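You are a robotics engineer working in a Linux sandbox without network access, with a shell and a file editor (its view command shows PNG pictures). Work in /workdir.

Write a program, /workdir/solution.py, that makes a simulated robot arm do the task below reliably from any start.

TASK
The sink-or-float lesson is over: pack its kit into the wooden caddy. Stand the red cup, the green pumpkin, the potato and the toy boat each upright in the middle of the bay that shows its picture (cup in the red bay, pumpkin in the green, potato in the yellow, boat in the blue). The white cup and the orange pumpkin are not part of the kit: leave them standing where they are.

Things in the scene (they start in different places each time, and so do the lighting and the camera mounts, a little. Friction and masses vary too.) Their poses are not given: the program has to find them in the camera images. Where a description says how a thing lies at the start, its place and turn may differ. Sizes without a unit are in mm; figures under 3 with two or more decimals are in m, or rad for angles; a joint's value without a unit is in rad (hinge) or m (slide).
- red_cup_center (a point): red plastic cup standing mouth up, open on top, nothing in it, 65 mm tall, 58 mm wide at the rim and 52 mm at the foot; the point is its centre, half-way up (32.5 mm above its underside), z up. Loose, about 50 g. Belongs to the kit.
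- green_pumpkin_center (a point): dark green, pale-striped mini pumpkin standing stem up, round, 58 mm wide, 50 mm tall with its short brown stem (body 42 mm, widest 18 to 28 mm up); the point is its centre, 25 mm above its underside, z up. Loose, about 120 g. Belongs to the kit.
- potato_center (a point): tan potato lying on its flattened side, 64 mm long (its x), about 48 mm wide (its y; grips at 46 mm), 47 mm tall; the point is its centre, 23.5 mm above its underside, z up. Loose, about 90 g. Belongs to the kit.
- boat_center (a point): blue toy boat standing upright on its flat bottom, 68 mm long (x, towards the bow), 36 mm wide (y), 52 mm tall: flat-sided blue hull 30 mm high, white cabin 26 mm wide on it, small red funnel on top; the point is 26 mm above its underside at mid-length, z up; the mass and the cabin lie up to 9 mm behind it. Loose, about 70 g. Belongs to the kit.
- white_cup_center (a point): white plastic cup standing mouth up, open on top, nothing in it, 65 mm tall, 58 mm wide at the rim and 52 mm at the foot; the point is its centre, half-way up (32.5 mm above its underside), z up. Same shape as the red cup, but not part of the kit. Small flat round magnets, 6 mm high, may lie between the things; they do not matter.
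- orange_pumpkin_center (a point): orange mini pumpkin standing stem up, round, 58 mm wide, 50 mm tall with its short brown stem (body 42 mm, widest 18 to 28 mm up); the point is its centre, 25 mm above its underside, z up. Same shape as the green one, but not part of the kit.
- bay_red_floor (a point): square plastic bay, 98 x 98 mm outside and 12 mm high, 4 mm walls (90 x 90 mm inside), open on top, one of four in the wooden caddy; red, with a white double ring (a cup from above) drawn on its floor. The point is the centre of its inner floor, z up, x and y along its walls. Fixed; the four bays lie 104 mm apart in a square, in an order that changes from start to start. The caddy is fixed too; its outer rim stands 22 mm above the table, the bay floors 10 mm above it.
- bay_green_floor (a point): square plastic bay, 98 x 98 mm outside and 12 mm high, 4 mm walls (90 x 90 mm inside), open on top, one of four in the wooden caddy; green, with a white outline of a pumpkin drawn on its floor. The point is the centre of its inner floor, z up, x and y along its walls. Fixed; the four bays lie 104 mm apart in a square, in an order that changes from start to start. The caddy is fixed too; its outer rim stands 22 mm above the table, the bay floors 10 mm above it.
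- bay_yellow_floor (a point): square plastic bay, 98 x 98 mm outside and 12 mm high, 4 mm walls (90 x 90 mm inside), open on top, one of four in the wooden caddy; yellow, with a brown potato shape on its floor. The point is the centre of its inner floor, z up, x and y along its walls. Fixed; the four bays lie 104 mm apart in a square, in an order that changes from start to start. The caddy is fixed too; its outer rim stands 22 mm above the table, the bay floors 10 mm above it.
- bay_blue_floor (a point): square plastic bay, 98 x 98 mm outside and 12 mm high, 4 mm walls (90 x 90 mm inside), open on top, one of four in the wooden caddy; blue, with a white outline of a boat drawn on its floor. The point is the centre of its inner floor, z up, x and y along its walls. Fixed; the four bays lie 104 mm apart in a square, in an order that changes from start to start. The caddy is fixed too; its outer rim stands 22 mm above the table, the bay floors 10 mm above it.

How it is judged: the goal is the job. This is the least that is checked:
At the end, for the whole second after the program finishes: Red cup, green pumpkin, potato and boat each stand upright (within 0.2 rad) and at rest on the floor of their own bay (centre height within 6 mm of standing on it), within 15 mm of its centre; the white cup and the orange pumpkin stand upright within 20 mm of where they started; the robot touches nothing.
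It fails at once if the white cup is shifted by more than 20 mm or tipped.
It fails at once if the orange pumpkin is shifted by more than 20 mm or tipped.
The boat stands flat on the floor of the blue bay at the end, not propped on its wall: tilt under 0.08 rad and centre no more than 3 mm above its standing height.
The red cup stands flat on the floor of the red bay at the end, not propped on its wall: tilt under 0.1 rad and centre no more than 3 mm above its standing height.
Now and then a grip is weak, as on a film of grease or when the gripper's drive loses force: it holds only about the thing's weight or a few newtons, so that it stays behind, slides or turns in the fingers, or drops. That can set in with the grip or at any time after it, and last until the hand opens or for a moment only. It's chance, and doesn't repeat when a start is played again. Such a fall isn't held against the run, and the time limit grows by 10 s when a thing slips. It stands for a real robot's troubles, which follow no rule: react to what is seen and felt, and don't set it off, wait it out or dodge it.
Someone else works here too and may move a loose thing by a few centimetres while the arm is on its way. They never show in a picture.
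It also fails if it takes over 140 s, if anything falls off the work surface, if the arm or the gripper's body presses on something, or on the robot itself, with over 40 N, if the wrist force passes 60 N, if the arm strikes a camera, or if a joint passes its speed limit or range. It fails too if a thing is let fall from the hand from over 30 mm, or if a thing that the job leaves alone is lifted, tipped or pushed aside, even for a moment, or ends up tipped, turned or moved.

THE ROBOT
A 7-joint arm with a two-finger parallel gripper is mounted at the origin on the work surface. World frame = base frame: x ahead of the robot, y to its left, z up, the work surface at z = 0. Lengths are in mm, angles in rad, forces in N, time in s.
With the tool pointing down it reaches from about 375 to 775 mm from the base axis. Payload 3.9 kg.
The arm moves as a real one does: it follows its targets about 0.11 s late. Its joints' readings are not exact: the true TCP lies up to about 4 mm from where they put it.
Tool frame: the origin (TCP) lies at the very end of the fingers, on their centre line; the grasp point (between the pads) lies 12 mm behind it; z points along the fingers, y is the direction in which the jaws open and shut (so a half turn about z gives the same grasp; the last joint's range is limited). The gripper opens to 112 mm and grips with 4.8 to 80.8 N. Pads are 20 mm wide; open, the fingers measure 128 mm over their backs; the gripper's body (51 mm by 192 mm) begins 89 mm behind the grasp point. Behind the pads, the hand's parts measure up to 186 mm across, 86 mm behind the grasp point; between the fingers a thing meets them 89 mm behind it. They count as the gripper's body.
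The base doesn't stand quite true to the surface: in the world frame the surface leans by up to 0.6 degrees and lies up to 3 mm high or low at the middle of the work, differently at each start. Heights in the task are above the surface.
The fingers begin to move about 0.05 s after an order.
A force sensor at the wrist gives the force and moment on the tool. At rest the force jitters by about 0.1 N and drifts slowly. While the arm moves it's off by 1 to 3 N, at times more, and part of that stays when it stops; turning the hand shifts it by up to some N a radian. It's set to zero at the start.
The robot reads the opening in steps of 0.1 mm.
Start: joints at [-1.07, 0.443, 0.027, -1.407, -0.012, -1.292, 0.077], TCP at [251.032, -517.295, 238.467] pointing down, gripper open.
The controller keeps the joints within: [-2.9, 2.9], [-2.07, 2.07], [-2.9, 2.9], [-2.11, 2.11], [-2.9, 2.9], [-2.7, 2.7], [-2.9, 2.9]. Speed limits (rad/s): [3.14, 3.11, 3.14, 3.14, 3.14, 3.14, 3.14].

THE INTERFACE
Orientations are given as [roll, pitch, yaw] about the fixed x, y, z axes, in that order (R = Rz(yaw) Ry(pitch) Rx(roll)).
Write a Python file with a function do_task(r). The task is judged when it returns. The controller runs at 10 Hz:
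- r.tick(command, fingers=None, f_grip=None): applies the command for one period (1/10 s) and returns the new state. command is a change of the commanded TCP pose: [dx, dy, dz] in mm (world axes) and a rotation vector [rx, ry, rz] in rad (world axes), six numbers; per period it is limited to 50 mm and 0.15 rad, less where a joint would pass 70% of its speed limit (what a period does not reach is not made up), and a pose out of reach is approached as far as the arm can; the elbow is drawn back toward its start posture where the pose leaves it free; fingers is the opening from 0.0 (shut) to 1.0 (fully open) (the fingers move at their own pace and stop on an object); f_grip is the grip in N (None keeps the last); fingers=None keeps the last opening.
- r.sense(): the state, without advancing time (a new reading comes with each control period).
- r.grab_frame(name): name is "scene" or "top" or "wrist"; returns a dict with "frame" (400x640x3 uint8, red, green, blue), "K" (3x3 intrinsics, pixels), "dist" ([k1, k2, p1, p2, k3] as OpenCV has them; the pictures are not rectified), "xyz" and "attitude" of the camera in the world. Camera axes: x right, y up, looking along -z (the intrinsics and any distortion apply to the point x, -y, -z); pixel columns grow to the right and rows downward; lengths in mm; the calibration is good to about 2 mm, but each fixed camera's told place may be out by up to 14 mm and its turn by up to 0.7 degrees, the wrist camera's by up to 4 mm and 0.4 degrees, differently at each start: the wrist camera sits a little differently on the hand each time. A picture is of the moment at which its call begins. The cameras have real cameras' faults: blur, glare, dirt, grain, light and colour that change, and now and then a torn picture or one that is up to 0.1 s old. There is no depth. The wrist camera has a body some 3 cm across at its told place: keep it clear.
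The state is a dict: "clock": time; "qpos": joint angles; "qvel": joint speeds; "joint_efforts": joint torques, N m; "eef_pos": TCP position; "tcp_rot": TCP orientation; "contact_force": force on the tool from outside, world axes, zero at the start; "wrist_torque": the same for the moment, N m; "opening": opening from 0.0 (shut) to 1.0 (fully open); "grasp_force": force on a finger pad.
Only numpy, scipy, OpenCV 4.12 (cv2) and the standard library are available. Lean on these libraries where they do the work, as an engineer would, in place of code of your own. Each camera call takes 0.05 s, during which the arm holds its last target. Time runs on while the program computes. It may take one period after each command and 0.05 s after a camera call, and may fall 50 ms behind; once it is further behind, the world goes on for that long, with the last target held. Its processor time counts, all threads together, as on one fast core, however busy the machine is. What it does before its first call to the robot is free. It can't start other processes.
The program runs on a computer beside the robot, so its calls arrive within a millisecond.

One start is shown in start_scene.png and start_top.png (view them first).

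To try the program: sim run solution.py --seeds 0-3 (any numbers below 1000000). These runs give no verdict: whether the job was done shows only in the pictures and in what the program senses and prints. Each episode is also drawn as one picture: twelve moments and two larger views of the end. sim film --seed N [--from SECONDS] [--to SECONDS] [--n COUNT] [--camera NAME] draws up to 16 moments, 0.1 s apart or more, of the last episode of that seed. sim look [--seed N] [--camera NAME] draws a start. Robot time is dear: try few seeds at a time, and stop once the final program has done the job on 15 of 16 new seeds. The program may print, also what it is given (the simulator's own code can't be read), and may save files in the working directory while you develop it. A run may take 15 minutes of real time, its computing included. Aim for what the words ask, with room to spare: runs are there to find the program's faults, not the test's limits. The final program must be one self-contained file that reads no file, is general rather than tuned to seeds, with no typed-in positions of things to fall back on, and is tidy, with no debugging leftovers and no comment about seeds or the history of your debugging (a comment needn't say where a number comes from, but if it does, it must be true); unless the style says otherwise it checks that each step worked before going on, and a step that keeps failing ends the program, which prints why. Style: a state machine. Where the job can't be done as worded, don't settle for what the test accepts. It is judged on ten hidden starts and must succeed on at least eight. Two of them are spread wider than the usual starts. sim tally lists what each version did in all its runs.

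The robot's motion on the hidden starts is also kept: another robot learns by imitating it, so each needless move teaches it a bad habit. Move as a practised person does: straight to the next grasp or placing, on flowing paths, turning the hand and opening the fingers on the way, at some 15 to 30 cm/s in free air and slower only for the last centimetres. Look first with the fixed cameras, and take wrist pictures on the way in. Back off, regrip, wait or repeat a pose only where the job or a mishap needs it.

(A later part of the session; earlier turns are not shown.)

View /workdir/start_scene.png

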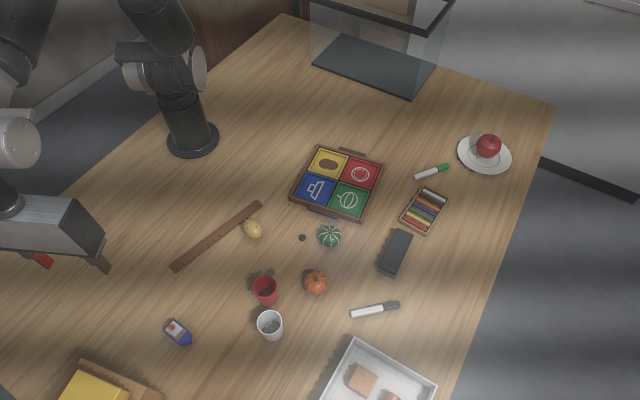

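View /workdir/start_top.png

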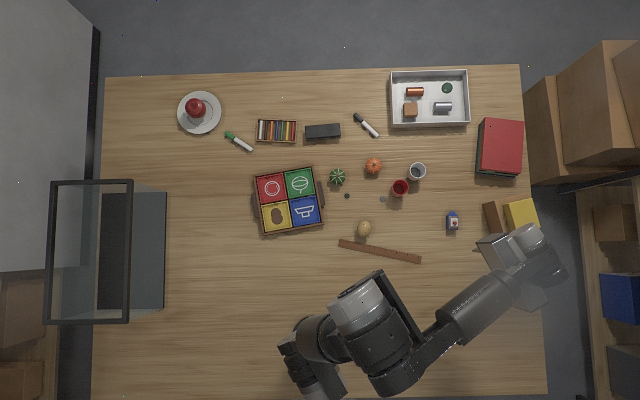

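```bash
cd /workdir && wc -l solution.py && sed -n 1,560p solution.py
```

```bash
cd /workdir && sed -n 560,1200p solution.py
```

```text
1319 solution.py
"""Pack the sink-or-float kit into its caddy.

The two fixed cameras give a plan of the table. The wrist camera refines it on the way, by
fitting the known outlines of the things and the bays. A state machine (class Packer) picks,
carries and sets down one thing after another, and checks each step.
Lengths are in mm, angles in rad, forces in N, times in s.
"""
import itertools
from collections import namedtuple
from dataclasses import dataclass, replace

import cv2
import numpy as np
from scipy.spatial.transform import Rotation

cv2.setNumThreads(1)


# ------------------------------------------------------------------ small helpers

UP = np.array([0.0, 0.0, 1.0])


def ramp(x, low, high):
    """0 at low, 1 at high, clipped outside."""
    return np.clip((x - low) / (high - low), 0, 1)


def wrap(angle, period=2 * np.pi):
    return (angle + period / 2) % period - period / 2


def turn_by(rotation_vector):
    return Rotation.from_rotvec(rotation_vector).as_matrix()


def turn_between(start, end):
    return Rotation.from_matrix(end @ start.T).as_rotvec()


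def turn_z(yaw):
    return turn_by(yaw * UP)


def yaw_of(rot):
    return np.arctan2(rot[1, 0], rot[0, 0])


def bearing(xy):
    return np.arctan2(xy[1], xy[0])


def shorten(vector, length):
    return vector * min(1.0, length / (np.linalg.norm(vector) + 1e-9))


def footprint(points):
    return cv2.convexHull(points[:, :2].astype(np.float32))[:, 0]


def sample(image, points):
    """Bilinear samples of an image at (column, row) points; 0 outside it."""
    flat = np.asarray(points, np.float32).reshape(-1, points.shape[-2], 2)
    return cv2.remap(image, flat, None, cv2.INTER_LINEAR).reshape(points.shape[:-1])


# ------------------------------------------------------------------ shapes

def lathe(profile, stretch=1.0):
    """Points on a body of revolution given as (radius, z) pairs, stretched along x."""
    turn = np.linspace(0, 2 * np.pi, 24, endpoint=False)
    return np.vstack([np.column_stack([stretch * r * np.cos(turn), r * np.sin(turn),
                                       np.full_like(turn, z)]) for r, z in profile])


def prism(corners, *levels):
    return np.array([(x, y, z) for x, y in corners for z in levels], float)


def box(xs, ys, *levels):
    return prism(itertools.product(xs, ys), *levels)


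SQUARE = np.array([[-1, -1], [1, -1], [1, 1], [-1, 1]])
BAY_COLOURS = ("green", "red", "yellow", "blue")
BAY_PITCH, BAY_OUTSIDE, BAY_INSIDE, BAY_FLOOR = 104.0, 98.0, 90.0, 10.0
CADDY_RIM, CADDY_SIZE = 22.0, 260.0     # the size takes in the frame and the handles

CUP = lathe([(26, -32.5), (29, 32.5)])
CUP_RIM = lathe([(29, 32.5)])
PUMPKIN = lathe([(17, -25), (25, -17), (29, -7), (29, 3), (24, 12), (14, 17)])
STEM = lathe([(5, 19), (4.5, 25)])
POTATO = lathe([(24 * np.cos(a), 23.5 * np.sin(a)) for a in np.linspace(-1.2, 1.2, 9)], 32 / 24)
# The hull's foot is drawn in: low down it mirrors the table and does not show blue.
HULL = np.vstack([prism([(-34, -18), (16, -18), (34, 0), (16, 18), (-34, 18)], 4),
                  prism([(-30, -17), (10, -17), (22, 0), (10, 17), (-30, 17)], -26)])
DECK = np.vstack([box((-32, 13), (-16, 16), 4), box((-23, 5), (-13, 13), 17)])


@dataclass(frozen=True, eq=False)
class Kind:
    name: str
    colour: str                 # colour class of its body
    shape: np.ndarray           # points that span that body, about the thing's centre
    size: tuple                 # length, width, height
    bay: str = ""               # colour of its bay; empty if it is not part of the kit
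    in_bay: tuple = ()          # each (colour class, points) that shows against its own bay
    mark: tuple = ()            # (colour class, point) that tells it from its look-alikes
    tip_height: float = 14.0    # of the fingertips over its underside, when it is gripped
    grip_x: float = 0.0         # where along its length it is gripped
    rolls: bool = False         # a fall may turn it over without much change to its outline

    @property
    def is_round(self):
        return self.size[0] == self.size[1]

    @property
    def yaw_period(self):
        """The turn after which its outline is the same again, however it rests."""
        return np.pi if self.rolls else 2 * np.pi


BOAT = Kind("boat", "blue", HULL, (68, 36, 52), bay="blue", in_bay=(("foreign", DECK),),
            mark=("red", (-12.5, 0, 25)), tip_height=12, grip_x=-6)
KINDS = (   # the easiest to tell come first: each one found is ruled out for the rest
    Kind("red cup", "red", CUP, (57, 57, 65), bay="red", in_bay=(("rim", CUP_RIM),), tip_height=24),
    Kind("green pumpkin", "green", PUMPKIN, (58, 58, 50), bay="green",
         in_bay=(("foreign", PUMPKIN), ("stem", STEM)), rolls=True),
    BOAT,
    Kind("orange pumpkin", "orange", PUMPKIN, (58, 58, 50)),
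    Kind("white cup", "white", CUP, (57, 57, 65)),
    Kind("potato", "tan", POTATO, (64, 46, 47), bay="yellow", in_bay=(("foreign", POTATO),),
         mark=("pale tan", (0, 0, 20)), tip_height=13, rolls=True),
)


@dataclass(eq=False)
class Thing:
    kind: Kind
    xy: np.ndarray
    yaw: float
    roll: float = 0.0               # about its length: 0 if it is upright
    floor: float = 0.0              # height of what it rests on
    sightings: int = 0              # wrist pictures in a row that agree on its place
    plan_error: np.ndarray = None   # its first wrist sighting less its place on the plan
    first_seen_at: np.ndarray = None
    top_showing: float = None       # how clearly its top showed when it was first gripped
    fell: bool = False              # and has not been gripped upright since
    top_is_down: bool = False       # it did not show in the last grip
    packed: bool = False
    tries: int = 0

    @property
    def rot(self):
        return Rotation.from_euler("xz", [self.roll, self.yaw]).as_matrix()

    @property
    def top(self):
        return self.floor + self.kind.size[1 if self.roll else 2]

    @property
    def centre(self):
        return np.append(self.xy, (self.floor + self.top) / 2)

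    def points(self, own=None):
        """Points given in its own frame (by default its shape), in the world."""
        return self.centre + np.asarray(self.kind.shape if own is None else own) @ self.rot.T


@dataclass
class Caddy:
    xy: np.ndarray
    yaw: float
    order: tuple                # bay colours, in the order of SQUARE's corners
    score: float
    sightings: int = 0

    def square(self, centre, size):
        return centre + SQUARE * size / 2 @ turn_z(self.yaw)[:2, :2].T

    def bay(self, colour):
        return self.square(self.xy, BAY_PITCH)[self.order.index(colour)]

    def covers(self, xy, size=CADDY_SIZE, centre=None):
        offset = xy - (self.xy if centre is None else centre)
        return np.abs(offset @ turn_z(self.yaw)[:2, :2]).max(-1) < size / 2

    def floor_at(self, xy):
        return BAY_FLOOR if self.covers(xy, 2 * BAY_PITCH + 20) else 0.0


# ------------------------------------------------------------------ cameras and colours

class View:
    """One picture with its camera model."""

    def __init__(self, shot):
        self.image, self.K, self.dist = shot["frame"], shot["K"], shot["dist"]
        self.place = np.asarray(shot["xyz"], float)
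        self.rot = Rotation.from_euler("xyz", shot["attitude"]).as_matrix() * [1, -1, -1]

    def project(self, points):
        local = (np.reshape(points, (-1, 3)) - self.place) @ self.rot
        local[:, 2] = np.maximum(local[:, 2], 10.0)
        if np.any(self.dist):
            pixels = cv2.projectPoints(local, np.zeros(3), np.zeros(3), self.K, self.dist)[0]
        else:
            pixels = (local / local[:, 2:]) @ self.K[:2].T
        return pixels.reshape(np.shape(points)[:-1] + (2,))


def against_table(image, usable, reach):
    """Redness, yellowness and brightness (log ratios), less those of the bare table nearby."""
    logs = cv2.log(cv2.GaussianBlur(image.astype(np.float32), (0, 0), 0.8) + 8)
    colour = cv2.transform(logs, np.array([[1, -1, 0], [0, 1, -1], [1 / 3, 1 / 3, 1 / 3]]))
    small, usable = colour[::4, ::4], usable[::4, ::4] > 0
    table = np.median(small[usable], axis=0)
    bare = usable & np.all(np.abs(small - table) < [0.12, 0.17, 0.7], axis=-1)
    bare = bare.astype(np.float32)[..., None]
    weight = cv2.GaussianBlur(bare, (0, 0), reach / 4)[..., None]
    local = cv2.GaussianBlur((small - table) * bare, (0, 0), reach / 4) / (weight + 0.02)
    return colour - cv2.resize(local + table, image.shape[1::-1])


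# How much a pixel looks like each class, from its redness a, yellowness b and brightness v.
COLOUR_CLASSES = {
    "red": lambda a, b, v: ramp(a - b, 0.2, 0.5) * ramp(b, 0.08, -0.02),
    "green": lambda a, b, v: (ramp(-a, 0.03, 0.18) * ramp(b - a, 0.06, 0.16)
                              * ramp(b - 0.35 * a, -0.06, 0.04) * ramp(a + b, 0.15, 0)),
    "blue": lambda a, b, v: ramp(-b, 0.25, 0.5) * ramp(-a, 0.03, 0.15),
    "yellow": lambda a, b, v: (ramp(b - a, 0.12, 0.35) * ramp(a, 0.12, 0.02)
                               * ramp(a + b, -0.1, 0.05)),
    "tan": lambda a, b, v: (ramp(b - a, 0.02, 0.12) * ramp(a, -0.18, -0.1)
                            * ramp(b, 0, 0.05) * ramp(b, 0.5, 0.35)),
    "tan edge": lambda a, b, v: np.clip((b - a) / 0.11, -1.5, 1.5),
    "pale tan": lambda a, b, v: ramp(b - a + 0.4 * np.maximum(v, -0.1), -0.04, 0.02),
    "orange": lambda a, b, v: ramp(a + b, 0.12, 0.25) * ramp(b, -0.04, 0.03) * ramp(a, 0.05, 0.12),
    "dull": lambda a, b, v: ramp(a, -0.25, -0.1) * ramp(v, 0.05, -0.15),
    "white": lambda a, b, v: ramp(-a - b, 0.1, 0.22) * ramp(-b, 0.03, 0.1),
    "other": lambda a, b, v: ramp(np.hypot(a, b), 0.09, 0.18),
}


def likeness(colour, name):
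    return COLOUR_CLASSES[name](*cv2.split(colour))


# ------------------------------------------------------------------ the plan, from the fixed cameras

CELL = 3.0
PLAN = np.stack(np.meshgrid(np.arange(210, 880, CELL), np.arange(-620, 560, CELL)), -1)


def to_cells(xy):
    return (np.asarray(xy) - PLAN[0, 0]) / CELL


def distance_from(xy):
    return np.hypot(PLAN[..., 0] - xy[0], PLAN[..., 1] - xy[1])


def peak(plan_map):
    return PLAN[np.unravel_index(plan_map.argmax(), plan_map.shape)]


def ring(inner, outer):
    n = int(outer / CELL)
    radius = np.hypot(*np.mgrid[-n:n + 1, -n:n + 1]) * CELL
    return ((radius >= inner) & (radius <= outer)).astype(np.uint8)


def ring_mean(plan_map, inner, outer):
    kernel = ring(inner, outer).astype(np.float32)
    return cv2.filter2D(plan_map, -1, kernel / kernel.sum())


def plan_colours(views, shift=(0, 0)):
    """The mean of some pictures from one fixed camera, laid flat on the plan."""
    coarse = cv2.resize(PLAN, None, fx=0.25, fy=0.25) + shift
    pixels = views[0].project(np.dstack([coarse, np.full(coarse.shape[:2], CADDY_RIM)]))
    pixels = cv2.resize(pixels.astype(np.float32), PLAN.shape[1::-1])
    image = np.mean([view.image for view in views], axis=0, dtype=np.float32)
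    flat = cv2.remap(image, pixels, None, cv2.INTER_LINEAR, borderMode=cv2.BORDER_REPLICATE)
    return against_table(flat, np.ones(flat.shape[:2]), 20)


def find_caddy(colour):
    """The best square of four bay colours, tried around the greenest patches of the plan."""
    maps = {name: ring_mean(likeness(colour, name), 20, 48).clip(0) for name in BAY_COLOURS}
    yaws = np.arange(0, 2 * np.pi, 0.04)
    spokes = (SQUARE - SQUARE[0]) * BAY_PITCH / 2
    spokes = np.einsum("yij,cj->cyi", turn_z(yaws[:, None])[:, :2, :2], spokes)
    green, found = maps["green"].copy(), []
    for _ in range(3):
        places = peak(green) + spokes
        green[distance_from(peak(green)) < 70] = 0
        votes = {name: np.sqrt(sample(maps[name], to_cells(places))) for name in BAY_COLOURS}
        for rest in itertools.permutations(BAY_COLOURS[1:]):
            order = ("green",) + rest
            score = np.mean([votes[name][i] for i, name in enumerate(order)], axis=0)
            best = score.argmax()
            found.append(Caddy(places[:, best].mean(0), yaws[best], order, score[best]))
    return max(found, key=lambda caddy: caddy.score)


def fuse(colours, measure):
    """A measure of colour, averaged over the top and the scene camera."""
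    return 0.6 * measure(colours[0]) + 0.4 * measure(colours[1])


def find_on_plan(kind, colours, free):
    """Place, yaw and score of the lone patch on the free table that looks most like a kind."""
    body = "white" if kind is BOAT else kind.colour     # from above the boat is mostly cabin
    mask = fuse(colours, lambda c: likeness(c, body)) * free
    top_mask = likeness(colours[0], body) * free
    score = ring_mean(mask, 15, 28) if kind.is_round else ring_mean(mask, 0, 26)
    around = ring_mean(fuse(colours, lambda c: likeness(c, "other")) * free, 42, 58)
    runs_on = cv2.dilate(cv2.blur(top_mask, (7, 7)), ring(46, 50))
    score *= ramp(around, 0.6, 0.15) * (1 - 0.8 * ramp(runs_on, 0.4, 0.9))
    if kind is BOAT:
        blueness = fuse(colours, lambda c: cv2.blur(-c[..., 1], (2, 2))) * free
        score *= ramp(cv2.dilate(blueness, ring(0, 30)), 0.22, 0.42)
    if kind.colour == "white":
        score *= ramp(ring_mean(fuse(colours, lambda c: c[..., 2]), 20, 30), -0.7, -0.2)
    score *= ramp(distance_from((0, 0)), 300, 330) * ramp(distance_from((0, 0)), 840, 770)
    moments = cv2.moments(top_mask * (distance_from(peak(score)) < 40) + 1e-9)
    xy = PLAN[0, 0] + CELL * np.array([moments["m10"], moments["m01"]]) / moments["m00"]
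    yaw = np.arctan2(2 * moments["mu11"], moments["mu20"] - moments["mu02"]) / 2
    return (xy if np.linalg.norm(xy - peak(score)) < 20 else peak(score)), yaw, score.max()


def find_clutter(colours, free):
    """Outlines of what else lies on the table, leaving out specks such as the magnets."""
    mask = (fuse(colours, lambda c: likeness(c, "other")) > 0.5) & free
    mask = cv2.morphologyEx(mask.astype(np.uint8), cv2.MORPH_OPEN, np.ones((3, 3)))
    contours = cv2.findContours(mask, cv2.RETR_EXTERNAL, cv2.CHAIN_APPROX_SIMPLE)[0]
    return [PLAN[0, 0] + CELL * c[:, 0] for c in contours if cv2.contourArea(c) * CELL ** 2 > 500]


# ------------------------------------------------------------------ outline fits in wrist pictures

HAND_ROW = 280                  # the gripper's body hides the wrist picture from this row down
BLADE = box((-11, 11), (0, 7), 0, -58)
KNUCKLE = np.vstack([box((-12, 12), (0, 20), -56), box((-16, 16), (0, 45), -98)])
SLIDE = np.eye(6)[:2]
SLIDE_AND_SPIN = np.vstack([SLIDE, [0, 0, 0, 0, 0, 0.03]])


def shifts_within(radius, step):
    axis = np.arange(-(radius // step), radius // step + 1) * step
    shifts = box(axis, axis, 0)
    return shifts[np.linalg.norm(shifts, axis=1) <= radius]


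class WristView(View):
    """A wrist picture with the hand masked out. mount is the tool's pose in the camera frame."""

    def __init__(self, shot, mount, opening):
        super().__init__(shot)
        self.tcp, self.tool = self.place + self.rot @ mount[0], self.rot @ mount[1]
        self.usable = np.ones((HAND_ROW, self.image.shape[1]), np.float32)
        for part, side in itertools.product((BLADE, KNUCKLE), (1, -1)):
            self.hide(self.tcp + (part + [0, opening / 2, 0]) * [1, side, 1] @ self.tool.T)
        self.colour = against_table(self.image[:HAND_ROW], self.usable, 40)
        self.maps = {}

    def hide(self, points):
        hull = cv2.convexHull(self.project(points).clip(-2000, 2000).astype(np.int32))
        cv2.fillConvexPoly(self.usable, hull, 0)
        cv2.polylines(self.usable, [hull], True, 0, 6)

    def map(self, name):
        if name not in self.maps:
            self.maps[name] = likeness(self.colour, name)
        return self.maps[name]

    def add_caddy_maps(self, caddy):
        """The classes that show in a bay: foreign to all bay colours, cup rim, pumpkin stem."""
        a, b, v = cv2.split(self.colour)
        foreign = np.ones_like(a)
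        for name in BAY_COLOURS:
            edge = self.outline(prism(caddy.square(caddy.bay(name), BAY_INSIDE - 6), BAY_FLOOR + 4))
            pixels = self.project(edge[0])
            pixels = pixels[sample(self.usable * self.map(name), pixels) > 0.4]
            if len(pixels) > 3:
                bay_a, bay_b = np.median(sample(a, pixels)), np.median(sample(b, pixels))
                unlike = np.hypot(a - bay_a, b - bay_b) / np.hypot(bay_a, bay_b)
                foreign = np.minimum(foreign, ramp(unlike, 0.2, 0.5))
        self.maps["foreign"] = cv2.morphologyEx(foreign, cv2.MORPH_OPEN, np.ones((7, 7)))
        ridge = cv2.morphologyEx(v + (2 * a + b) / 3, cv2.MORPH_TOPHAT, np.ones((7, 7)))
        self.maps["rim"] = cv2.dilate(ramp(ridge, 0.04, 0.2) * ramp(a, 0.05, 0.2), np.ones((3, 3)))
        self.maps["stem"] = self.stem_map()

    def stem_map(self):
        amid_green = ramp(cv2.blur(self.map("green"), (31, 31)), 0.45, 0.6)
        return cv2.morphologyEx(self.map("dull"), cv2.MORPH_OPEN, np.ones((4, 4))) * amid_green

    def brightness_at(self, point, size):
        """A patch of log brightness around a point given in the tool frame."""
        centre = tuple(self.project(self.tcp + self.tool @ point))
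        grey = cv2.getRectSubPix(cv2.cvtColor(self.image, cv2.COLOR_RGB2GRAY), size, centre)
        return cv2.GaussianBlur(cv2.log(grey.astype(np.float32) + 8), (0, 0), 1)

    def texture(self, point, size):
        """Such a patch with the shading taken out."""
        patch = self.brightness_at(point, (size[0] + 24, size[1] + 24))
        return (patch - cv2.GaussianBlur(patch, (0, 0), 4))[12:-12, 12:-12]

    def top_showing(self, kind, centre):
        """How clearly a held thing shows its top: the pumpkin's stem, or the potato's dark eyes."""
        if kind.shape is PUMPKIN:
            top = self.tcp + self.tool @ centre + STEM.mean(0) + shifts_within(10, 1)
            return sample(self.stem_map(), self.project(top)).mean()
        patch = self.brightness_at(centre + [2, 0, -10], (40, 58))
        marks = cv2.morphologyEx(patch, cv2.MORPH_BLACKHAT, np.ones((7, 7)))[5:-5, 5:-5]
        return np.percentile(marks, 99.5) - np.median(marks)

    def outline(self, points, count=40):
        """Evenly spaced points on a convex body's silhouette, and its normals in the picture."""
        pixels = self.project(points)
        corners = cv2.convexHull(pixels.astype(np.float32), returnPoints=False)[:, 0]
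        corners = np.append(corners, corners[0])
        sides = np.diff(pixels[corners], axis=0)
        lengths = np.linalg.norm(sides, axis=1) + 1e-9
        run = np.append(0, np.cumsum(lengths))
        stations = (np.arange(count) + 0.5) / count * run[-1]
        side = np.searchsorted(run, stations) - 1
        rim = np.column_stack([np.interp(stations, run, axis) for axis in points[corners].T])
        return rim, sides[side, ::-1] * [1, -1] / lengths[side, None]

    def share_in_sight(self, points):
        return sample(self.usable, self.project(self.outline(points)[0])).mean()

    def search(self, name, points, shifts):
        """The shift at which a colour best fills a body's silhouette and ends there; its score."""
        rim, normals = self.outline(points, 24)
        pixels = self.project(rim + shifts[:, None])
        inside = np.maximum(*(sample(self.map(name), pixels - k * normals) for k in (2, 6)))
        outside = sample(self.map(name), pixels + 6 * normals)
        score = ((inside - outside) * sample(self.usable, pixels)).mean(1)
        return shifts[score.argmax()], score.max()

    def edges(self, name, rim, normals, reach):
        """Along each normal: how far out the colour ends, how sharply, and if that is in sight."""
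        steps = np.arange(-reach - 2, reach + 3.0)
        pixels = self.project(rim)[:, None] + steps[:, None] * normals[:, None]
        usable = sample(self.usable, pixels) > 0.99
        if name == "tan":       # too like the table for a threshold, most of all in shade
            profile = sample(self.map("tan edge"), pixels)
        else:                   # fill in stripes and pictures inside the outline
            profile = sample(self.map(name), pixels) * usable
            profile = np.maximum.accumulate(profile[:, ::-1], axis=1)[:, ::-1]
        drop = (profile[:, :-4] - profile[:, 4:]).clip(0) * usable[:, :-4] * usable[:, 4:]
        weight = drop ** 4 + 1e-9
        offset = weight @ steps[2:-2] / weight.sum(1)
        return offset, drop.max(1), usable[:, reach - 1:reach + 6].all(1)

    def fit(self, parts, centre, motions, reaches=(7, 4, 3)):
        """Move rigid parts, given as (colour, points), until their silhouettes match the picture.

        motions are the allowed rows of (shift, turn about centre). Returns the shift in x and y,
        the change of yaw, and the quality: how much of the outline in sight lies on an edge.
        """
        shift, turn = np.zeros(3), np.eye(3)
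        for reach in reaches:
            rows = []
            for name, points in parts:
                rim, normals = self.outline((points - centre) @ turn.T + centre + shift)
                moves = motions[:, None, :3] + np.cross(motions[:, None, 3:], rim - centre - shift)
                slopes = ((self.project(rim + moves) - self.project(rim)) * normals).sum(-1)
                rows.append((slopes.T, *self.edges(name, rim, normals, reach)))
            slopes, offset, strength, seen = (np.concatenate(column) for column in zip(*rows))
            slopes = np.column_stack([slopes, np.ones(len(slopes))])    # colours bleed outward
            damping = np.diag([0.05] * len(motions) + [1.0])
            miss = np.zeros_like(offset)
            for _ in range(4):
                weighted = slopes.T * ramp(strength, 0.1, 0.5) * seen / (1 + (miss / 1.2) ** 2)
                step = np.linalg.solve(weighted @ slopes + damping, weighted @ offset)
                miss = offset - slopes @ step
            move = step[:-1] @ motions
            shift, turn = shift + move[:3], turn_by(move[3:]) @ turn
        on_edge = seen * (strength > 0.2) * ramp(np.abs(miss), 2.8, 0.8)
        return shift[:2], yaw_of(turn), on_edge.sum() / max(seen.sum(), 20)

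    def shows_mark(self, thing):
        name, point = thing.kind.mark
        spot = thing.points(point) + shifts_within(4, 2)
        return sample(self.map(name), self.project(spot)).mean()

    def locate(self, guess, poses, shifts, look):
        """The best match of a thing among some (yaw, roll) poses and shifts, and its quality."""
        name, own = look
        tries = []
        for yaw, roll in poses:
            trial = replace(guess, yaw=yaw, roll=roll)
            shift, score = self.search(name, trial.points(own), shifts)
            tries.append((score, replace(trial, xy=trial.xy + shift[:2])))
        fits = []
        for _, trial in sorted(tries, key=lambda entry: -entry[0])[:len(tries) // 4 + 2]:
            motions = SLIDE if trial.kind.is_round and not trial.roll else SLIDE_AND_SPIN
            shift, spin, quality = self.fit([(name, trial.points(own))], trial.centre, motions)
            trial = replace(trial, xy=trial.xy + shift, yaw=trial.yaw + spin)
            if name == "stem":      # so small an outline counts only if it fits all round
                quality = 0.75 * quality ** 4
            mark = self.shows_mark(trial) if trial.kind.mark else 1.0
            if trial.floor or trial.roll:
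                quality *= 0.4 + 0.6 * ramp(mark, 0.1, 0.5)
            fits.append((quality + 0.5 * mark + 0.03 * np.cos(trial.yaw - guess.yaw), trial, quality))
        return max(fits, key=lambda entry: entry[0])[1:]


# ------------------------------------------------------------------ what is where

GOOD_FIT, FAIR_FIT = 0.6, 0.45
CLUTTER_HEIGHT = 65.0           # not measured, so taken to be as tall as a cup
SIDE_MARGIN, TOP_MARGIN = 9.0, 11.0
ALL_YAWS = np.arange(12) * np.pi / 6


class World:
    """The caddy, the things and the clutter, as last seen."""

    def __init__(self, top_views, scene_views):
        top = plan_colours(top_views)
        self.caddy = find_caddy(top)
        other = find_caddy(plan_colours(scene_views))
        agree = np.linalg.norm(other.xy - self.caddy.xy) < 70
        if agree and other.order != self.caddy.order and other.score > self.caddy.score:
            self.caddy = replace(other, xy=self.caddy.xy)
        colours = top, plan_colours(scene_views, other.xy - self.caddy.xy if agree else (0, 0))
        self.unseen = [] if self.caddy.score > 0.5 else ["caddy"]
        free = ~self.caddy.covers(PLAN, CADDY_SIZE - 24)
        self.things = []
        for kind in KINDS:
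            xy, yaw, score = find_on_plan(kind, colours, free)
            if score > 0.2:
                self.things.append(Thing(kind, xy, yaw))
                free &= distance_from(xy) > 42
            elif kind.bay:
                self.unseen.append(kind.name)
        self.clutter = find_clutter(colours, free & ~self.caddy.covers(PLAN))
        self.plan_error = np.zeros(2)

    def looks(self, view, kind, xy, reach=0.0):
        """The (colour class, points) by which a kind may show within reach of a place."""
        if not self.caddy.covers(xy, CADDY_SIZE + 2 * reach) or not kind.bay:
            return [(kind.colour, kind.shape)]
        if "rim" not in view.maps:
            view.add_caddy_maps(self.caddy)
        return [(kind.colour, kind.shape), *kind.in_bay]

    def see_thing(self, view, thing, radius, wanted=GOOD_FIT):
        """Update a standing thing from a wrist picture; True if it was found within radius."""
        kind, on_caddy = thing.kind, thing.floor > 0
        if view.share_in_sight(thing.points()) < wanted + 0.1:
            return False
        if kind.is_round or thing.sightings > 2:
            turns = [0]
        elif kind is BOAT:
            turns = [0, np.pi] if thing.sightings else ALL_YAWS
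```

```text
            turns = [0, np.pi] if thing.sightings else ALL_YAWS
        else:
            turns = [0] if thing.sightings else ALL_YAWS[:6]
        poses = [(thing.yaw + turn, 0.0) for turn in turns]
        looks = self.looks(view, kind, thing.xy) if on_caddy else [(kind.colour, kind.shape)]
        shifts = shifts_within(10 if on_caddy else radius, 5)
        found, quality = max((view.locate(thing, poses, shifts, look) for look in looks),
                             key=lambda entry: entry[1])
        if quality < wanted:
            thing.sightings = 0
            return False
        moved, turned = found.xy - thing.xy, wrap(found.yaw - thing.yaw, kind.yaw_period)
        agrees = thing.sightings and np.linalg.norm(moved) < 5 and abs(turned) < 0.25
        gain = 0.6 if agrees else 1.0
        thing.xy, thing.yaw = thing.xy + gain * moved, thing.yaw + gain * turned
        thing.sightings = thing.sightings + 1 if agrees else 1
        if thing.plan_error is None:
            thing.plan_error, thing.first_seen_at = self.plan_error + moved, thing.xy
            self.correct_plan()
        return True

    def correct_plan(self):
        """Shift all that only the fixed cameras have seen by their error as known so far."""
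        error = np.median([t.plan_error for t in self.things if t.plan_error is not None], axis=0)
        for thing in self.things:
            if thing.plan_error is None:
                thing.xy = thing.xy + error - self.plan_error
        if not self.caddy.sightings:
            self.caddy.xy = self.caddy.xy + error - self.plan_error
        self.plan_error = error

    def may_show(self, kind, name, xy):
        """Whether a kind that rests at some places can be told there by a colour class."""
        caddy, bay = self.caddy, self.caddy.bay(kind.bay)
        if name == kind.colour:
            return ~caddy.covers(xy, BAY_OUTSIDE, bay)
        if kind.colour == "tan":
            return caddy.covers(xy, 2 * BAY_PITCH - 10)
        return caddy.covers(xy, BAY_PITCH + 10, bay)

    def search_thing(self, view, thing, radius):
        """Look far around for a thing that may rest any way up; its pose and the fit's quality."""
        kind, fits = thing.kind, [(thing, 0.0)]
        shifts, near = shifts_within(radius, 6), shifts_within(20, 4)
        places = thing.xy + shifts[:, :2]
        vacant = np.all([np.linalg.norm(places - other.xy, axis=1) > 35
                         for other in self.things if other.kind is not kind], axis=0)
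        standing = [(yaw, 0.0) for yaw in ([thing.yaw] if kind.is_round else ALL_YAWS)]
        lying = list(itertools.product(ALL_YAWS, [np.pi / 2, -np.pi / 2][:1 + (kind is BOAT)]))
        for name, own in self.looks(view, kind, thing.xy, radius):
            region = vacant & self.may_show(kind, name, places)
            if not region.any():
                continue
            trials = [replace(thing, yaw=yaw, roll=roll) for yaw, roll in standing[:6:2]]
            shift, _ = max((view.search(name, t.points(own), shifts[region]) for t in trials),
                           key=lambda entry: entry[1])
            xy = thing.xy + shift[:2]
            guess = replace(thing, xy=xy, floor=self.caddy.floor_at(xy))
            matches = [view.locate(guess, standing, near, (name, own))]
            if name == kind.colour != "tan":        # the potato's outline is alike any way up
                on_side, quality = view.locate(guess, lying, near, (name, own))
                matches.append((on_side, quality - 0.1))        # in doubt, it stands
            fits += [match for match in matches if self.may_show(kind, name, match[0].xy)]
        return max(fits, key=lambda entry: entry[1])

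    def see_caddy(self, view):
        """Update the caddy from the parts of it that the packed things leave in sight."""
        caddy = self.caddy
        for thing in self.things:
            if thing.packed:
                view.hide(thing.points())
        parts = [(name, prism(caddy.square(caddy.bay(name), BAY_OUTSIDE), CADDY_RIM - 1))
                 for name in BAY_COLOURS]
        shift, spin, quality = view.fit(parts, np.append(caddy.xy, 0), SLIDE_AND_SPIN,
                                        (6, 3) if caddy.sightings > 1 else (24, 14, 8, 4, 3))
        if quality > FAIR_FIT + 0.1 * (caddy.sightings < 2):
            agrees = caddy.sightings and np.linalg.norm(shift) < 4
            if agrees or caddy.sightings < 3:
                gain = 0.5 if agrees else 1.0
                caddy.xy, caddy.yaw = caddy.xy + gain * shift, caddy.yaw + gain * spin
            caddy.sightings = min(caddy.sightings + 1, 4) if agrees else max(caddy.sightings - 1, 1)

    def heights(self, without, margin=SIDE_MARGIN):
        """A plan of how high everything but one thing stands, each outline grown by a margin."""
        caddy = self.caddy
        blocks = [(caddy.square(caddy.xy, CADDY_SIZE), CADDY_RIM)]
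        blocks += [(caddy.square(caddy.bay(name), BAY_INSIDE), BAY_FLOOR) for name in BAY_COLOURS]
        blocks += [(footprint(thing.points()), thing.top)
                   for thing in sorted(self.things, key=lambda t: t.top) if thing is not without]
        blocks += [(corners + self.plan_error, CLUTTER_HEIGHT) for corners in self.clutter]
        plan = np.zeros(PLAN.shape[:2], np.float32)
        for corners, height in blocks:
            cv2.fillPoly(plan, [to_cells(corners).round().astype(np.int32)], float(height))
        return cv2.dilate(plan, ring(0, margin))


# ------------------------------------------------------------------ the arm

PERIOD = 0.1
SPEED, ACCELERATION = 300.0, 900.0          # across the table
LIFT_SPEED, LIFT_ACCELERATION = 240.0, 1000.0
TURN_SPEED, TURN_LEVER = 1.15, 180.0        # a turn counts as a path at this radius
WRIST_RANGE = 2.1                           # of the hand's yaw about the line from the base
ALIGNED = 6.0
FULL_OPENING = 112.0
GRIP_FORCE, HOLD_FORCE = 14.0, 0.5          # as ordered; the least that means contact


def hand_down(yaw):
    return turn_z(yaw) @ np.diag([1.0, -1.0, -1.0])


def finger_points(opening):
    """The fingertips' outer edges in the tool frame."""
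    return box((-10, 0, 10), (-opening / 2 - 7, opening / 2 + 7), 0)


def braking_speed(distance, deceleration):
    """The speed from which whole periods of braking end within a distance."""
    step = deceleration * PERIOD
    return min(np.sqrt(step ** 2 / 4 + 2 * deceleration * distance) - step / 2, distance / PERIOD)


def unexplained(gap, travel, tolerance):
    """What is left of a gap after allowing for lag along the recent travel; zero if it is small."""
    rest = gap - travel * np.clip(gap @ travel / (travel @ travel + 1e-12), -0.5, 0.5)
    return rest * (np.linalg.norm(rest) > tolerance + 0.1 * np.linalg.norm(travel))


class Arm:
    """Keeps the commanded pose and moves it smoothly, one period at a time."""

    def __init__(self, robot):
        self.robot, self.state = robot, robot.sense()
        self.pos, self.rot = self.tcp.copy(), self.tool
        self.velocity = np.zeros(5)         # x, y, and the turn as a path at TURN_LEVER
        self.climb = 0.0
        self.jaws = FULL_OPENING
        self.trail = [(self.pos, self.rot)] * 3
        self.forces = [self.state["contact_force"][2]]
        camera = View(robot.grab_frame("wrist"))
        self.mount = camera.rot.T @ (self.tcp - camera.place), camera.rot.T @ self.tool

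    @property
    def tcp(self):
        return np.asarray(self.state["eef_pos"], float)

    @property
    def tool(self):
        return Rotation.from_euler("xyz", self.state["tcp_rot"]).as_matrix()

    @property
    def opening(self):
        return self.state["opening"] * FULL_OPENING

    @property
    def push(self):
        """How much harder the tool is pushed up now than it has been of late."""
        return self.forces[-1] - np.median(self.forces[-9:])

    def look(self):
        return WristView(self.robot.grab_frame("wrist"), self.mount, self.opening)

    def step(self, velocity=(0, 0, 0, 0, 0), climb=0.0):
        self.velocity, self.climb = np.array(velocity, float), climb
        shift = np.append(self.velocity[:2], climb) * PERIOD
        turn = self.velocity[2:] / TURN_LEVER * PERIOD
        self.pos, self.rot = self.pos + shift, turn_by(turn) @ self.rot
        self.state = self.robot.tick([*shift, *turn], fingers=min(self.jaws / FULL_OPENING, 1.0),
                                     f_grip=GRIP_FORCE)
        self.forces.append(self.state["contact_force"][2])
        self.trail = self.trail[1:] + [(self.pos, self.rot)]
        self.follow_arm()

    def follow_arm(self):
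        """What the controller could not reach is lost: take over any gap that lag doesn't explain."""
        (pos0, rot0), (pos1, rot1), (pos2, rot2) = self.trail
        shift = unexplained(self.tcp - pos1, pos2 - pos0, 8.0)
        turn = turn_by(unexplained(turn_between(rot1, self.tool), turn_between(rot0, rot2), 0.04))
        self.trail = [(pos + shift, turn @ rot) for pos, rot in self.trail]
        self.pos, self.rot = self.trail[-1]

    def brake(self, climb=0.0):
        """One period of stopping sideways while going over to a given vertical speed."""
        limit = 1.3 * LIFT_ACCELERATION * PERIOD
        self.step(self.velocity - shorten(self.velocity, 1.3 * ACCELERATION * PERIOD),
                  np.clip(climb, self.climb - limit, max(self.climb, 0) + limit))

    def stopping_place(self):
        speed = np.linalg.norm(self.velocity)
        return self.pos[:2] + self.velocity[:2] * max(speed / (2.6 * ACCELERATION) - PERIOD / 2, 0)

    def rise(self, height):
        """One period straight up; True once the hand rests at that height or above."""
        self.brake(min(LIFT_SPEED, braking_speed(max(height - self.pos[2], 0), 600)))
        return self.pos[2] > height - 1 and not self.velocity.any()

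    def fly(self, goal, rot, heights, underside, funnel, cleared=True, landing=60.0):
        """One period of a flowing move to a pose; returns how far the pose still is.

        The points of underside (tool frame) stay clear of the plan of heights. The funnel is
        (gate, slope, arch): the TCP comes in on that slope, from at most arch above the height
        gate, and sinks below gate only when lined up and cleared. It arrives at the speed landing.
        """
        gate, slope, arch = funnel
        turn = turn_between(self.rot, rot)
        way = np.append(goal[:2] - self.pos[:2], turn * TURN_LEVER)
        length = np.linalg.norm(way)
        misalignment = np.linalg.norm(way * [1, 1, 0.25, 0.25, 0.25])

        # The height needed, and the height wished for, along the rest of the way.
        share = np.linspace(0, 1, int(length / 8) + 2)
        points = underside @ (turn_by(share[:, None] * turn) @ self.rot).transpose(0, 2, 1)
        places = self.pos[:2] + share[:, None, None] * way[:2] + points[..., :2]
        below = sample(heights, to_cells(places))
        need = np.where(below > 0, below + TOP_MARGIN - points[..., 2], 0).max(1)
        left = (1 - share) * misalignment
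        need = np.where(left < ALIGNED, goal[2] if cleared else gate, np.maximum(need, gate))
        wish = np.maximum(need, np.where(left < ALIGNED, 0, gate + np.minimum(slope * left, arch)))

        # Across: no faster than lets the hand climb over what lies ahead.
        z = self.pos[2]
        speed = min(SPEED, braking_speed(length, 0.7 * ACCELERATION),
                    TURN_SPEED * length / (np.linalg.norm(turn * [1.6, 1.6, 1]) + 1e-9))
        rise = need - z - max(self.climb, 0) * PERIOD / 2 - 2
        if np.any(rise > 0):
            time_to_climb = rise[rise > 0] / (0.7 * LIFT_SPEED) + PERIOD
            speed = min(speed, np.min(share[rise > 0] * length / time_to_climb))
        change = way * speed / (length + 1e-9) - self.velocity
        velocity = self.velocity + shorten(change, ACCELERATION * PERIOD)

        # Up or down: climb to the highest point ahead, then glide down over the rest.
        if wish.max() > z + 0.5 and (need.max() > z or self.climb >= 0):
            climb = min(LIFT_SPEED, braking_speed(wish.max() - z, 600))
        else:
            time_left = np.sqrt(2 * length / ACCELERATION) + length / SPEED / 2
            times = np.maximum(time_left * (1 - np.sqrt(1 - share)), PERIOD)
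            glide = np.min((z - wish).clip(0) / times)
            flare = landing + braking_speed(max(z - wish[-1] - 8, 0), 300)
            climb = -min(0.8 * LIFT_SPEED, glide, flare)
        limit = LIFT_ACCELERATION * PERIOD
        self.step(velocity, np.clip(climb, self.climb - limit, max(self.climb, 0) + limit))
        return np.hypot(misalignment, self.pos[2] - goal[2])


class Load:
    """A thing in the hand, watched for sliding and turning."""

    PATCH_ROWS, SEARCH_ROWS = 34, 16
    SAG_PER_PIXEL = 2.0

    def __init__(self, thing, arm):
        kind = thing.kind
        self.width = arm.opening
        self.centre = arm.rot.T @ (thing.centre - arm.pos) * [1, 0, 1]      # in the tool frame
        self.rot = arm.rot.T @ thing.rot
        self.shape = kind.shape @ self.rot.T + self.centre
        # The patch that is watched lies on top, or on the cup's near rim.
        self.spot = self.centre + ([22, 0, -32] if kind.shape is CUP else [3, 0, -15])
        self.patch_size = int(0.6 * self.width), self.PATCH_ROWS
        view = arm.look()
        self.patch = view.texture(self.spot, self.patch_size)
        self.top_showing = view.top_showing(kind, self.centre)
        self.lifted_from = self.held_at = arm.tcp
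        self.sag = 0.0              # how far it has slid down
        self.odd_pictures = 0       # in a row, that show it in another place
        self.weak_periods = 0       # in a row, with little force on the pads
        self.slipped = False

    def feel(self, arm):
        """Note the force on the pads; True if they have lost hold of the load."""
        force = arm.state["grasp_force"]
        self.weak_periods = self.weak_periods + 1 if force < GRIP_FORCE / 2 else 0
        self.slipped |= self.weak_periods > 1
        if force < HOLD_FORCE or arm.opening < self.width - 4:
            return True
        self.held_at = arm.tcp
        return False

    def watch(self, view):
        """Match the patch; True if it shows where it was."""
        columns, rows = self.patch_size
        area = view.texture(self.spot, (columns + 12, rows + 2 * self.SEARCH_ROWS))
        _, match, _, (column, row) = cv2.minMaxLoc(
            cv2.matchTemplate(area, self.patch, cv2.TM_CCOEFF_NORMED))
        if match < 0.55:
            return False
        if np.hypot(column - 6, row - self.SEARCH_ROWS) > 4.5:
            self.odd_pictures += 1
            if self.odd_pictures > 1:
                self.sag = max(self.sag, (self.SEARCH_ROWS - row) * self.SAG_PER_PIXEL)
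                self.slipped = True
            return False
        self.patch = 0.6 * self.patch + 0.4 * area[row:row + rows, column:column + columns]
< truncated lines 295-346 >
... state:
            state = state()

    def report(self, text):
        print(f"{self.arm.state['clock']:5.1f} s  {text}")

    @staticmethod
    def periods(seconds, what):
        """Counts off the periods of a step, and gives up if the step outlasts them."""
        yield from range(int(seconds / PERIOD))
        raise GiveUp(f"{what} took too long")

    # ---- planning

    def twist(self, yaw, xy):
        """How far the hand is turned from the line through the base and a place."""
        return wrap(yaw - bearing(xy))

    def grips(self, thing):
        """The ways to take a standing thing, each with its cost in turning and want of room."""
        kind, (length, width, _) = thing.kind, thing.kind.size
        heights = self.world.heights(thing, 0)
        now = self.twist(yaw_of(self.arm.rot), self.arm.pos)
        if kind.is_round:
            ways = [(0, yaw_of(self.arm.rot) + turn - thing.yaw, width, 0)
                    for turn in np.arange(32) * np.pi / 16]
        else:
            ways = [(0, 0, width, kind.grip_x), (0, np.pi, width, kind.grip_x),
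                    (5, np.pi / 2, length, 0), (5, -np.pi / 2, length, 0)]
        for lift in (0, 7):
            low = heights < thing.floor + kind.tip_height + lift - 3
            room = CELL * cv2.distanceTransform(low.astype(np.uint8), cv2.DIST_L2, 3)
            for (cost, spin, span, along), play in itertools.product(ways, (JAW_PLAY, JAW_PLAY - 10)):
                grip = Grip(cost + 0.3 * lift + 1.5 * (play < JAW_PLAY), spin, span, play, along, lift)
                yaw = thing.yaw + spin
                twist = self.twist(yaw, thing.xy)
                if abs(twist) < WRIST_RANGE:
                    point, rot = self.grip_pose(thing, grip)
                    tips = point + finger_points(span + play) @ rot.T
                    gap = sample(room, to_cells(tips[:, :2])).min()
                    turning = abs(twist + wrap(bearing(thing.xy) - bearing(self.arm.pos)) - now)
                    straining = abs(twist) + abs(self.twist(yaw, self.world.caddy.bay(kind.bay)))
                    crowding = (max(22 - gap, 0) / 9) ** 2 + 5 * (gap < 3)
                    yield grip._replace(cost=grip.cost + turning + 0.3 * straining + crowding)

    @staticmethod
    def grip_pose(thing, grip):
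        point = thing.points([grip.along, 0, 0])
        point[2] = thing.floor + thing.kind.tip_height + grip.lift
        return point, hand_down(thing.yaw + grip.spin)

    def placing_rot(self):
        """The hand at the bay: the least turn that suits the wrist and squares the boat."""
        bay = self.world.caddy.bay(self.thing.kind.bay)
        twist = self.twist(yaw_of(self.arm.rot), bay)
        if self.thing.kind is not BOAT:
            return hand_down(bearing(bay) + np.clip(twist, -0.8 * WRIST_RANGE, 0.8 * WRIST_RANGE))
        square = self.twist(self.world.caddy.yaw + np.arange(4) * np.pi / 2, bay)
        square = square[np.abs(square) < WRIST_RANGE]
        return hand_down(bearing(bay) + square[np.abs(square - twist).argmin()])

    def standing_place(self, xy, rot):
        """The TCP position at which the load, as it was gripped, stands at a place."""
        centre = np.append(xy, self.world.caddy.floor_at(xy) + self.thing.kind.size[2] / 2)
        return centre - rot @ self.load.centre

    def is_well_placed(self, thing):
        caddy, bay = self.world.caddy, self.world.caddy.bay(thing.kind.bay)
        may_be_upside_down = thing.fell and thing.kind.rolls
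        return (not thing.roll and not may_be_upside_down and np.linalg.norm(thing.xy - bay) < CENTRED
                and caddy.covers(thing.points()[:, :2], BAY_INSIDE - 2, bay).all())

    # ---- steps that several states share

    def watch_table(self):
        """Update the things in the wrist camera's sight, first the one the hand is going for."""
        view = self.arm.look()
        if self.thing:
            self.world.see_thing(view, self.thing, 60, FAIR_FIT if self.thing.tries > 1 else GOOD_FIT)
        for thing in self.world.things:
            near = np.linalg.norm(thing.xy - view.place[:2]) < 0.9 * view.place[2]
            if near and not thing.packed and thing is not self.thing:
                self.world.see_thing(view, thing, 45)

    def count_try(self):
        self.thing.tries += 1
        if self.thing.tries > MAX_TRIES:
            raise GiveUp(f"the {self.thing.kind.name} is still not packed after {MAX_TRIES} tries")

    def move(self, goal, rot, gate, underside, landing=60.0):
        """Fly to a pose; False if the hand bumps into something on the way down."""
        heights = self.world.heights(self.thing)
        for _ in self.periods(10, f"moving the hand at the {self.thing.kind.name}"):
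            if self.arm.fly(goal, rot, heights, underside, (gate, 0, 0), landing=landing) < 2:
                return True
            if self.arm.push > BUMP_FORCE and self.arm.climb < 0:
                return False

    def close_jaws(self):
        """Close the jaws; True if they stop at the expected width."""
        arm = self.arm
        arm.jaws = 0.0
        for _ in range(15):
            before = arm.opening
            arm.step()
            stopped = before - arm.opening < 1.5 and arm.state["grasp_force"] > 0
            if stopped or arm.opening < self.width - 10:
                return abs(arm.opening - self.width) < 10
        return False

    def sink(self, expected):
        """Lower the load until it is pushed back; True if that came near the expected height."""
        arm = self.arm
        for _ in self.periods(8, f"lowering the {self.thing.kind.name}"):
            if arm.push > TOUCH_FORCE:
                return arm.tcp[2] < expected + TOUCH_RANGE + 2
            if arm.pos[2] < expected - 1.5 * TOUCH_RANGE:
                return False
            if self.load.feel(arm) and not self.still_holds():
                return False
            gap = max(arm.pos[2] - expected - self.load.sag - TOUCH_RANGE - 2, 0)
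            arm.brake(-min(TOUCH_SPEED + braking_speed(gap, 300), 0.6 * LIFT_SPEED))

    def open_jaws(self, opening):
        """Stop pressing down and let go; the thing is noted as standing where it was held."""
        arm, thing = self.arm, self.thing
        arm.jaws = min(opening, FULL_OPENING)
        arm.step(climb=max(arm.tcp[2] - arm.pos[2], 0) / PERIOD)
        for _ in self.periods(3, "opening the jaws"):
            if arm.opening > arm.jaws - 4 or arm.state["grasp_force"] > GRIP_FORCE:
                break
            arm.step()
        thing.xy = (arm.pos + arm.rot @ self.load.centre)[:2]
        thing.yaw, thing.roll = yaw_of(arm.rot @ self.load.rot), 0.0
        thing.floor = self.world.caddy.floor_at(thing.xy)

    # ---- states

    def survey(self):
        """Find the caddy and the things with the fixed cameras."""
        for _ in range(4):
            top, scene = ([View(self.robot.grab_frame(name)) for _ in range(2)]
                          for name in ("top", "scene"))
            self.world = World(top, scene)
            if not self.world.unseen:
                self.watch_table()
                return self.choose
        raise GiveUp("the fixed cameras do not show the " + " or the ".join(self.world.unseen))

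    def choose(self):
        """Take next the thing that is near and easy to get at."""
        self.load = None
        if self.to_check:
            self.thing, self.felt_floor = self.to_check.pop(), True
            return self.find
        waiting = [t for t in self.world.things if t.kind.bay and not t.packed]
        if not waiting:
            return self.withdraw
        self.thing = min(waiting, key=lambda t: (np.linalg.norm(t.xy - self.arm.pos[:2]) / 100
                                                 + min(self.grips(t)).cost))
        return self.approach

    def approach(self):
        """Fly to the thing and down around it, steering by the wrist camera."""
        arm, thing, name = self.arm, self.thing, self.thing.kind.name
        self.count_try()
        self.felt_floor = False
        thing.sightings, planned_for, unseen = min(thing.sightings, 1), None, 0
        for period in self.periods(15, f"reaching the {name}"):
            above = arm.pos[2] > thing.top
            if (planned_for is None or abs(wrap(thing.yaw - planned_for.yaw)) > 0.3
                    or above and np.linalg.norm(thing.xy - planned_for.xy) > 10):
                grip, planned_for = min(self.grips(thing)), replace(thing)
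            if self.leaving is None or arm.tcp[2] > self.leaving.top:
                arm.jaws, self.leaving = grip.width + grip.play, None
            goal, rot = self.grip_pose(thing, grip)
            sure = thing.sightings > 1 or not above or (thing.floor > 0 and unseen > 2)
            left = arm.fly(goal, rot, self.world.heights(thing),
                           finger_points(max(arm.opening, arm.jaws)),
                           (thing.top + TOP_MARGIN, 0.6, 65), sure and arm.opening > arm.jaws - 6)
            if arm.push > BUMP_FORCE and arm.climb < 0:
                self.report(f"the fingers touched something near the {name}")
                arm.step(climb=(arm.tcp[2] + 2 - arm.pos[2]) / PERIOD)
                if arm.pos[2] > goal[2] + 10:
                    return self.find
                left = 0
            if left < 2:
                self.width = grip.width
                return self.grip
            distance = np.linalg.norm(goal[:2] - arm.pos[:2])
            if distance < 220 and arm.pos[2] > goal[2] + 12 and (period % 2 or not sure):
                self.watch_table()
                unseen = 0 if thing.sightings > 1 or distance > 20 else unseen + 1
                if unseen > 6 and not thing.floor:
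                    self.report(f"the {name} does not show where it was")
                    return self.find

    def grip(self):
        """Close the jaws; check the thing's width and, after a fall, that its top is up."""
        if not self.close_jaws():
            self.report(f"missed the {self.thing.kind.name}: jaws at {self.arm.opening:.0f} mm")
            self.arm.jaws = self.width + JAW_PLAY
            return self.find
        thing = self.thing
        self.load = Load(thing, self.arm)
        if thing.top_showing is None:
            thing.top_showing = self.load.top_showing
        if thing.fell and thing.kind.rolls and self.load.top_showing < 0.4 * thing.top_showing:
            return self.set_aside
        thing.fell = False
        return self.carry

    def carry(self):
        """Lift the thing over whatever is in the way, to just above the floor of its bay."""
        arm, load, world, kind = self.arm, self.load, self.world, self.thing.kind
        rot, heights, unsure = self.placing_rot(), world.heights(self.thing), 0
        for period in self.periods(15, f"carrying the {kind.name}"):
            goal = self.standing_place(world.caddy.bay(kind.bay), rot) + (TOUCH_RANGE + load.sag) * UP
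            gate = goal[2] - TOUCH_RANGE + CADDY_RIM - BAY_FLOOR + TOP_MARGIN
            left = arm.fly(goal, rot, heights, load.underside(), (gate, 0.25, 12),
                           world.caddy.sightings > 1, 2 * TOUCH_SPEED)
            if load.feel(arm) and not self.still_holds():
                return self.lost
            if left < 2 or (left < 30 and arm.push > BUMP_FORCE):
                return self.set_down
            if period % 2 or load.odd_pictures == 1:
                view = arm.look()
                load.watch(view)
                if np.linalg.norm(world.caddy.xy - arm.pos[:2]) < 260:
                    view.hide(view.tcp + load.shape @ view.tool.T)
                    world.see_caddy(view)
                    heights = world.heights(self.thing)
                unsure += left < 40 and world.caddy.sightings < 2
                if unsure > 12:
                    raise GiveUp("the wrist camera does not show the caddy")
            if load.slipped:
                stop = arm.stopping_place()
                below = sample(heights, to_cells(stop + (load.underside() @ arm.rot.T)[:, :2]))
                if np.linalg.norm(stop - load.lifted_from[:2]) < 4 or not below.any():
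                    return self.put_down

    def still_holds(self):
        """Stop the hand until the jaws are at rest; True if they have caught the load again."""
        arm, load = self.arm, self.load
        for _ in range(10):
            before = arm.opening
            arm.brake(50.0 if arm.push > TOUCH_FORCE else 0.0)
            caught = before - arm.opening < 1 and arm.state["grasp_force"] > HOLD_FORCE
            if arm.opening < EMPTY or caught:
                break
        if arm.opening < load.width - 4:
            load.width, load.sag, load.slipped, self.thing.fell = arm.opening, 25.0, True, True
        return arm.opening > EMPTY

    def set_down(self):
        """Sink slowly until the bay's floor pushes back."""
        bay = self.world.caddy.bay(self.thing.kind.bay)
        self.felt_floor = self.sink(self.standing_place(bay, self.arm.rot)[2])
        return self.lost if self.arm.opening < EMPTY else self.release

    def release(self):
        """Let go. If all went smoothly and the thing stays as it was held, it is packed."""
        thing, load = self.thing, self.load
        self.open_jaws(max(load.width, self.width) + RELEASE_PLAY)
        self.leaving = thing
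        stayed = load.watch(self.arm.look()) or load.watch(self.arm.look())
        if self.felt_floor and stayed and not load.slipped and self.is_well_placed(thing):
            return self.packed
        self.report(f"the {thing.kind.name} may have shifted: checking it from above")
        return self.find

    def packed(self):
        self.thing.packed = True
        self.report(f"the {self.thing.kind.name} stands in the {self.thing.kind.bay} bay")
        return self.choose

    def put_down(self):
        """Stand a slipping thing on what is below it, and open the jaws for a new grip."""
        arm, thing = self.arm, self.thing
        self.report(f"the grip on the {thing.kind.name} is failing: putting it down")
        self.sink(self.standing_place(arm.stopping_place(), arm.rot)[2])
        if arm.opening < EMPTY:
            return self.lost
        self.open_jaws(self.width + JAW_PLAY)
        thing.sightings = 1
        in_sight = self.world.see_thing(arm.look(), thing, 15, FAIR_FIT)
        return self.approach if in_sight else self.find

    def lost(self):
        """Note where the thing fell, and which packed things it may have hit."""
        thing, load, self.felt_floor = self.thing, self.load, False
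        self.report(f"the {thing.kind.name} has slipped from the fingers")
        thing.xy = (load.held_at[:2] + self.arm.tcp[:2]) / 2
        thing.yaw, thing.fell = yaw_of(self.arm.tool @ load.rot), True
        self.to_check += [t for t in self.world.things if t.packed and t not in self.to_check
                          and np.linalg.norm(t.xy - thing.xy) < 80]
```

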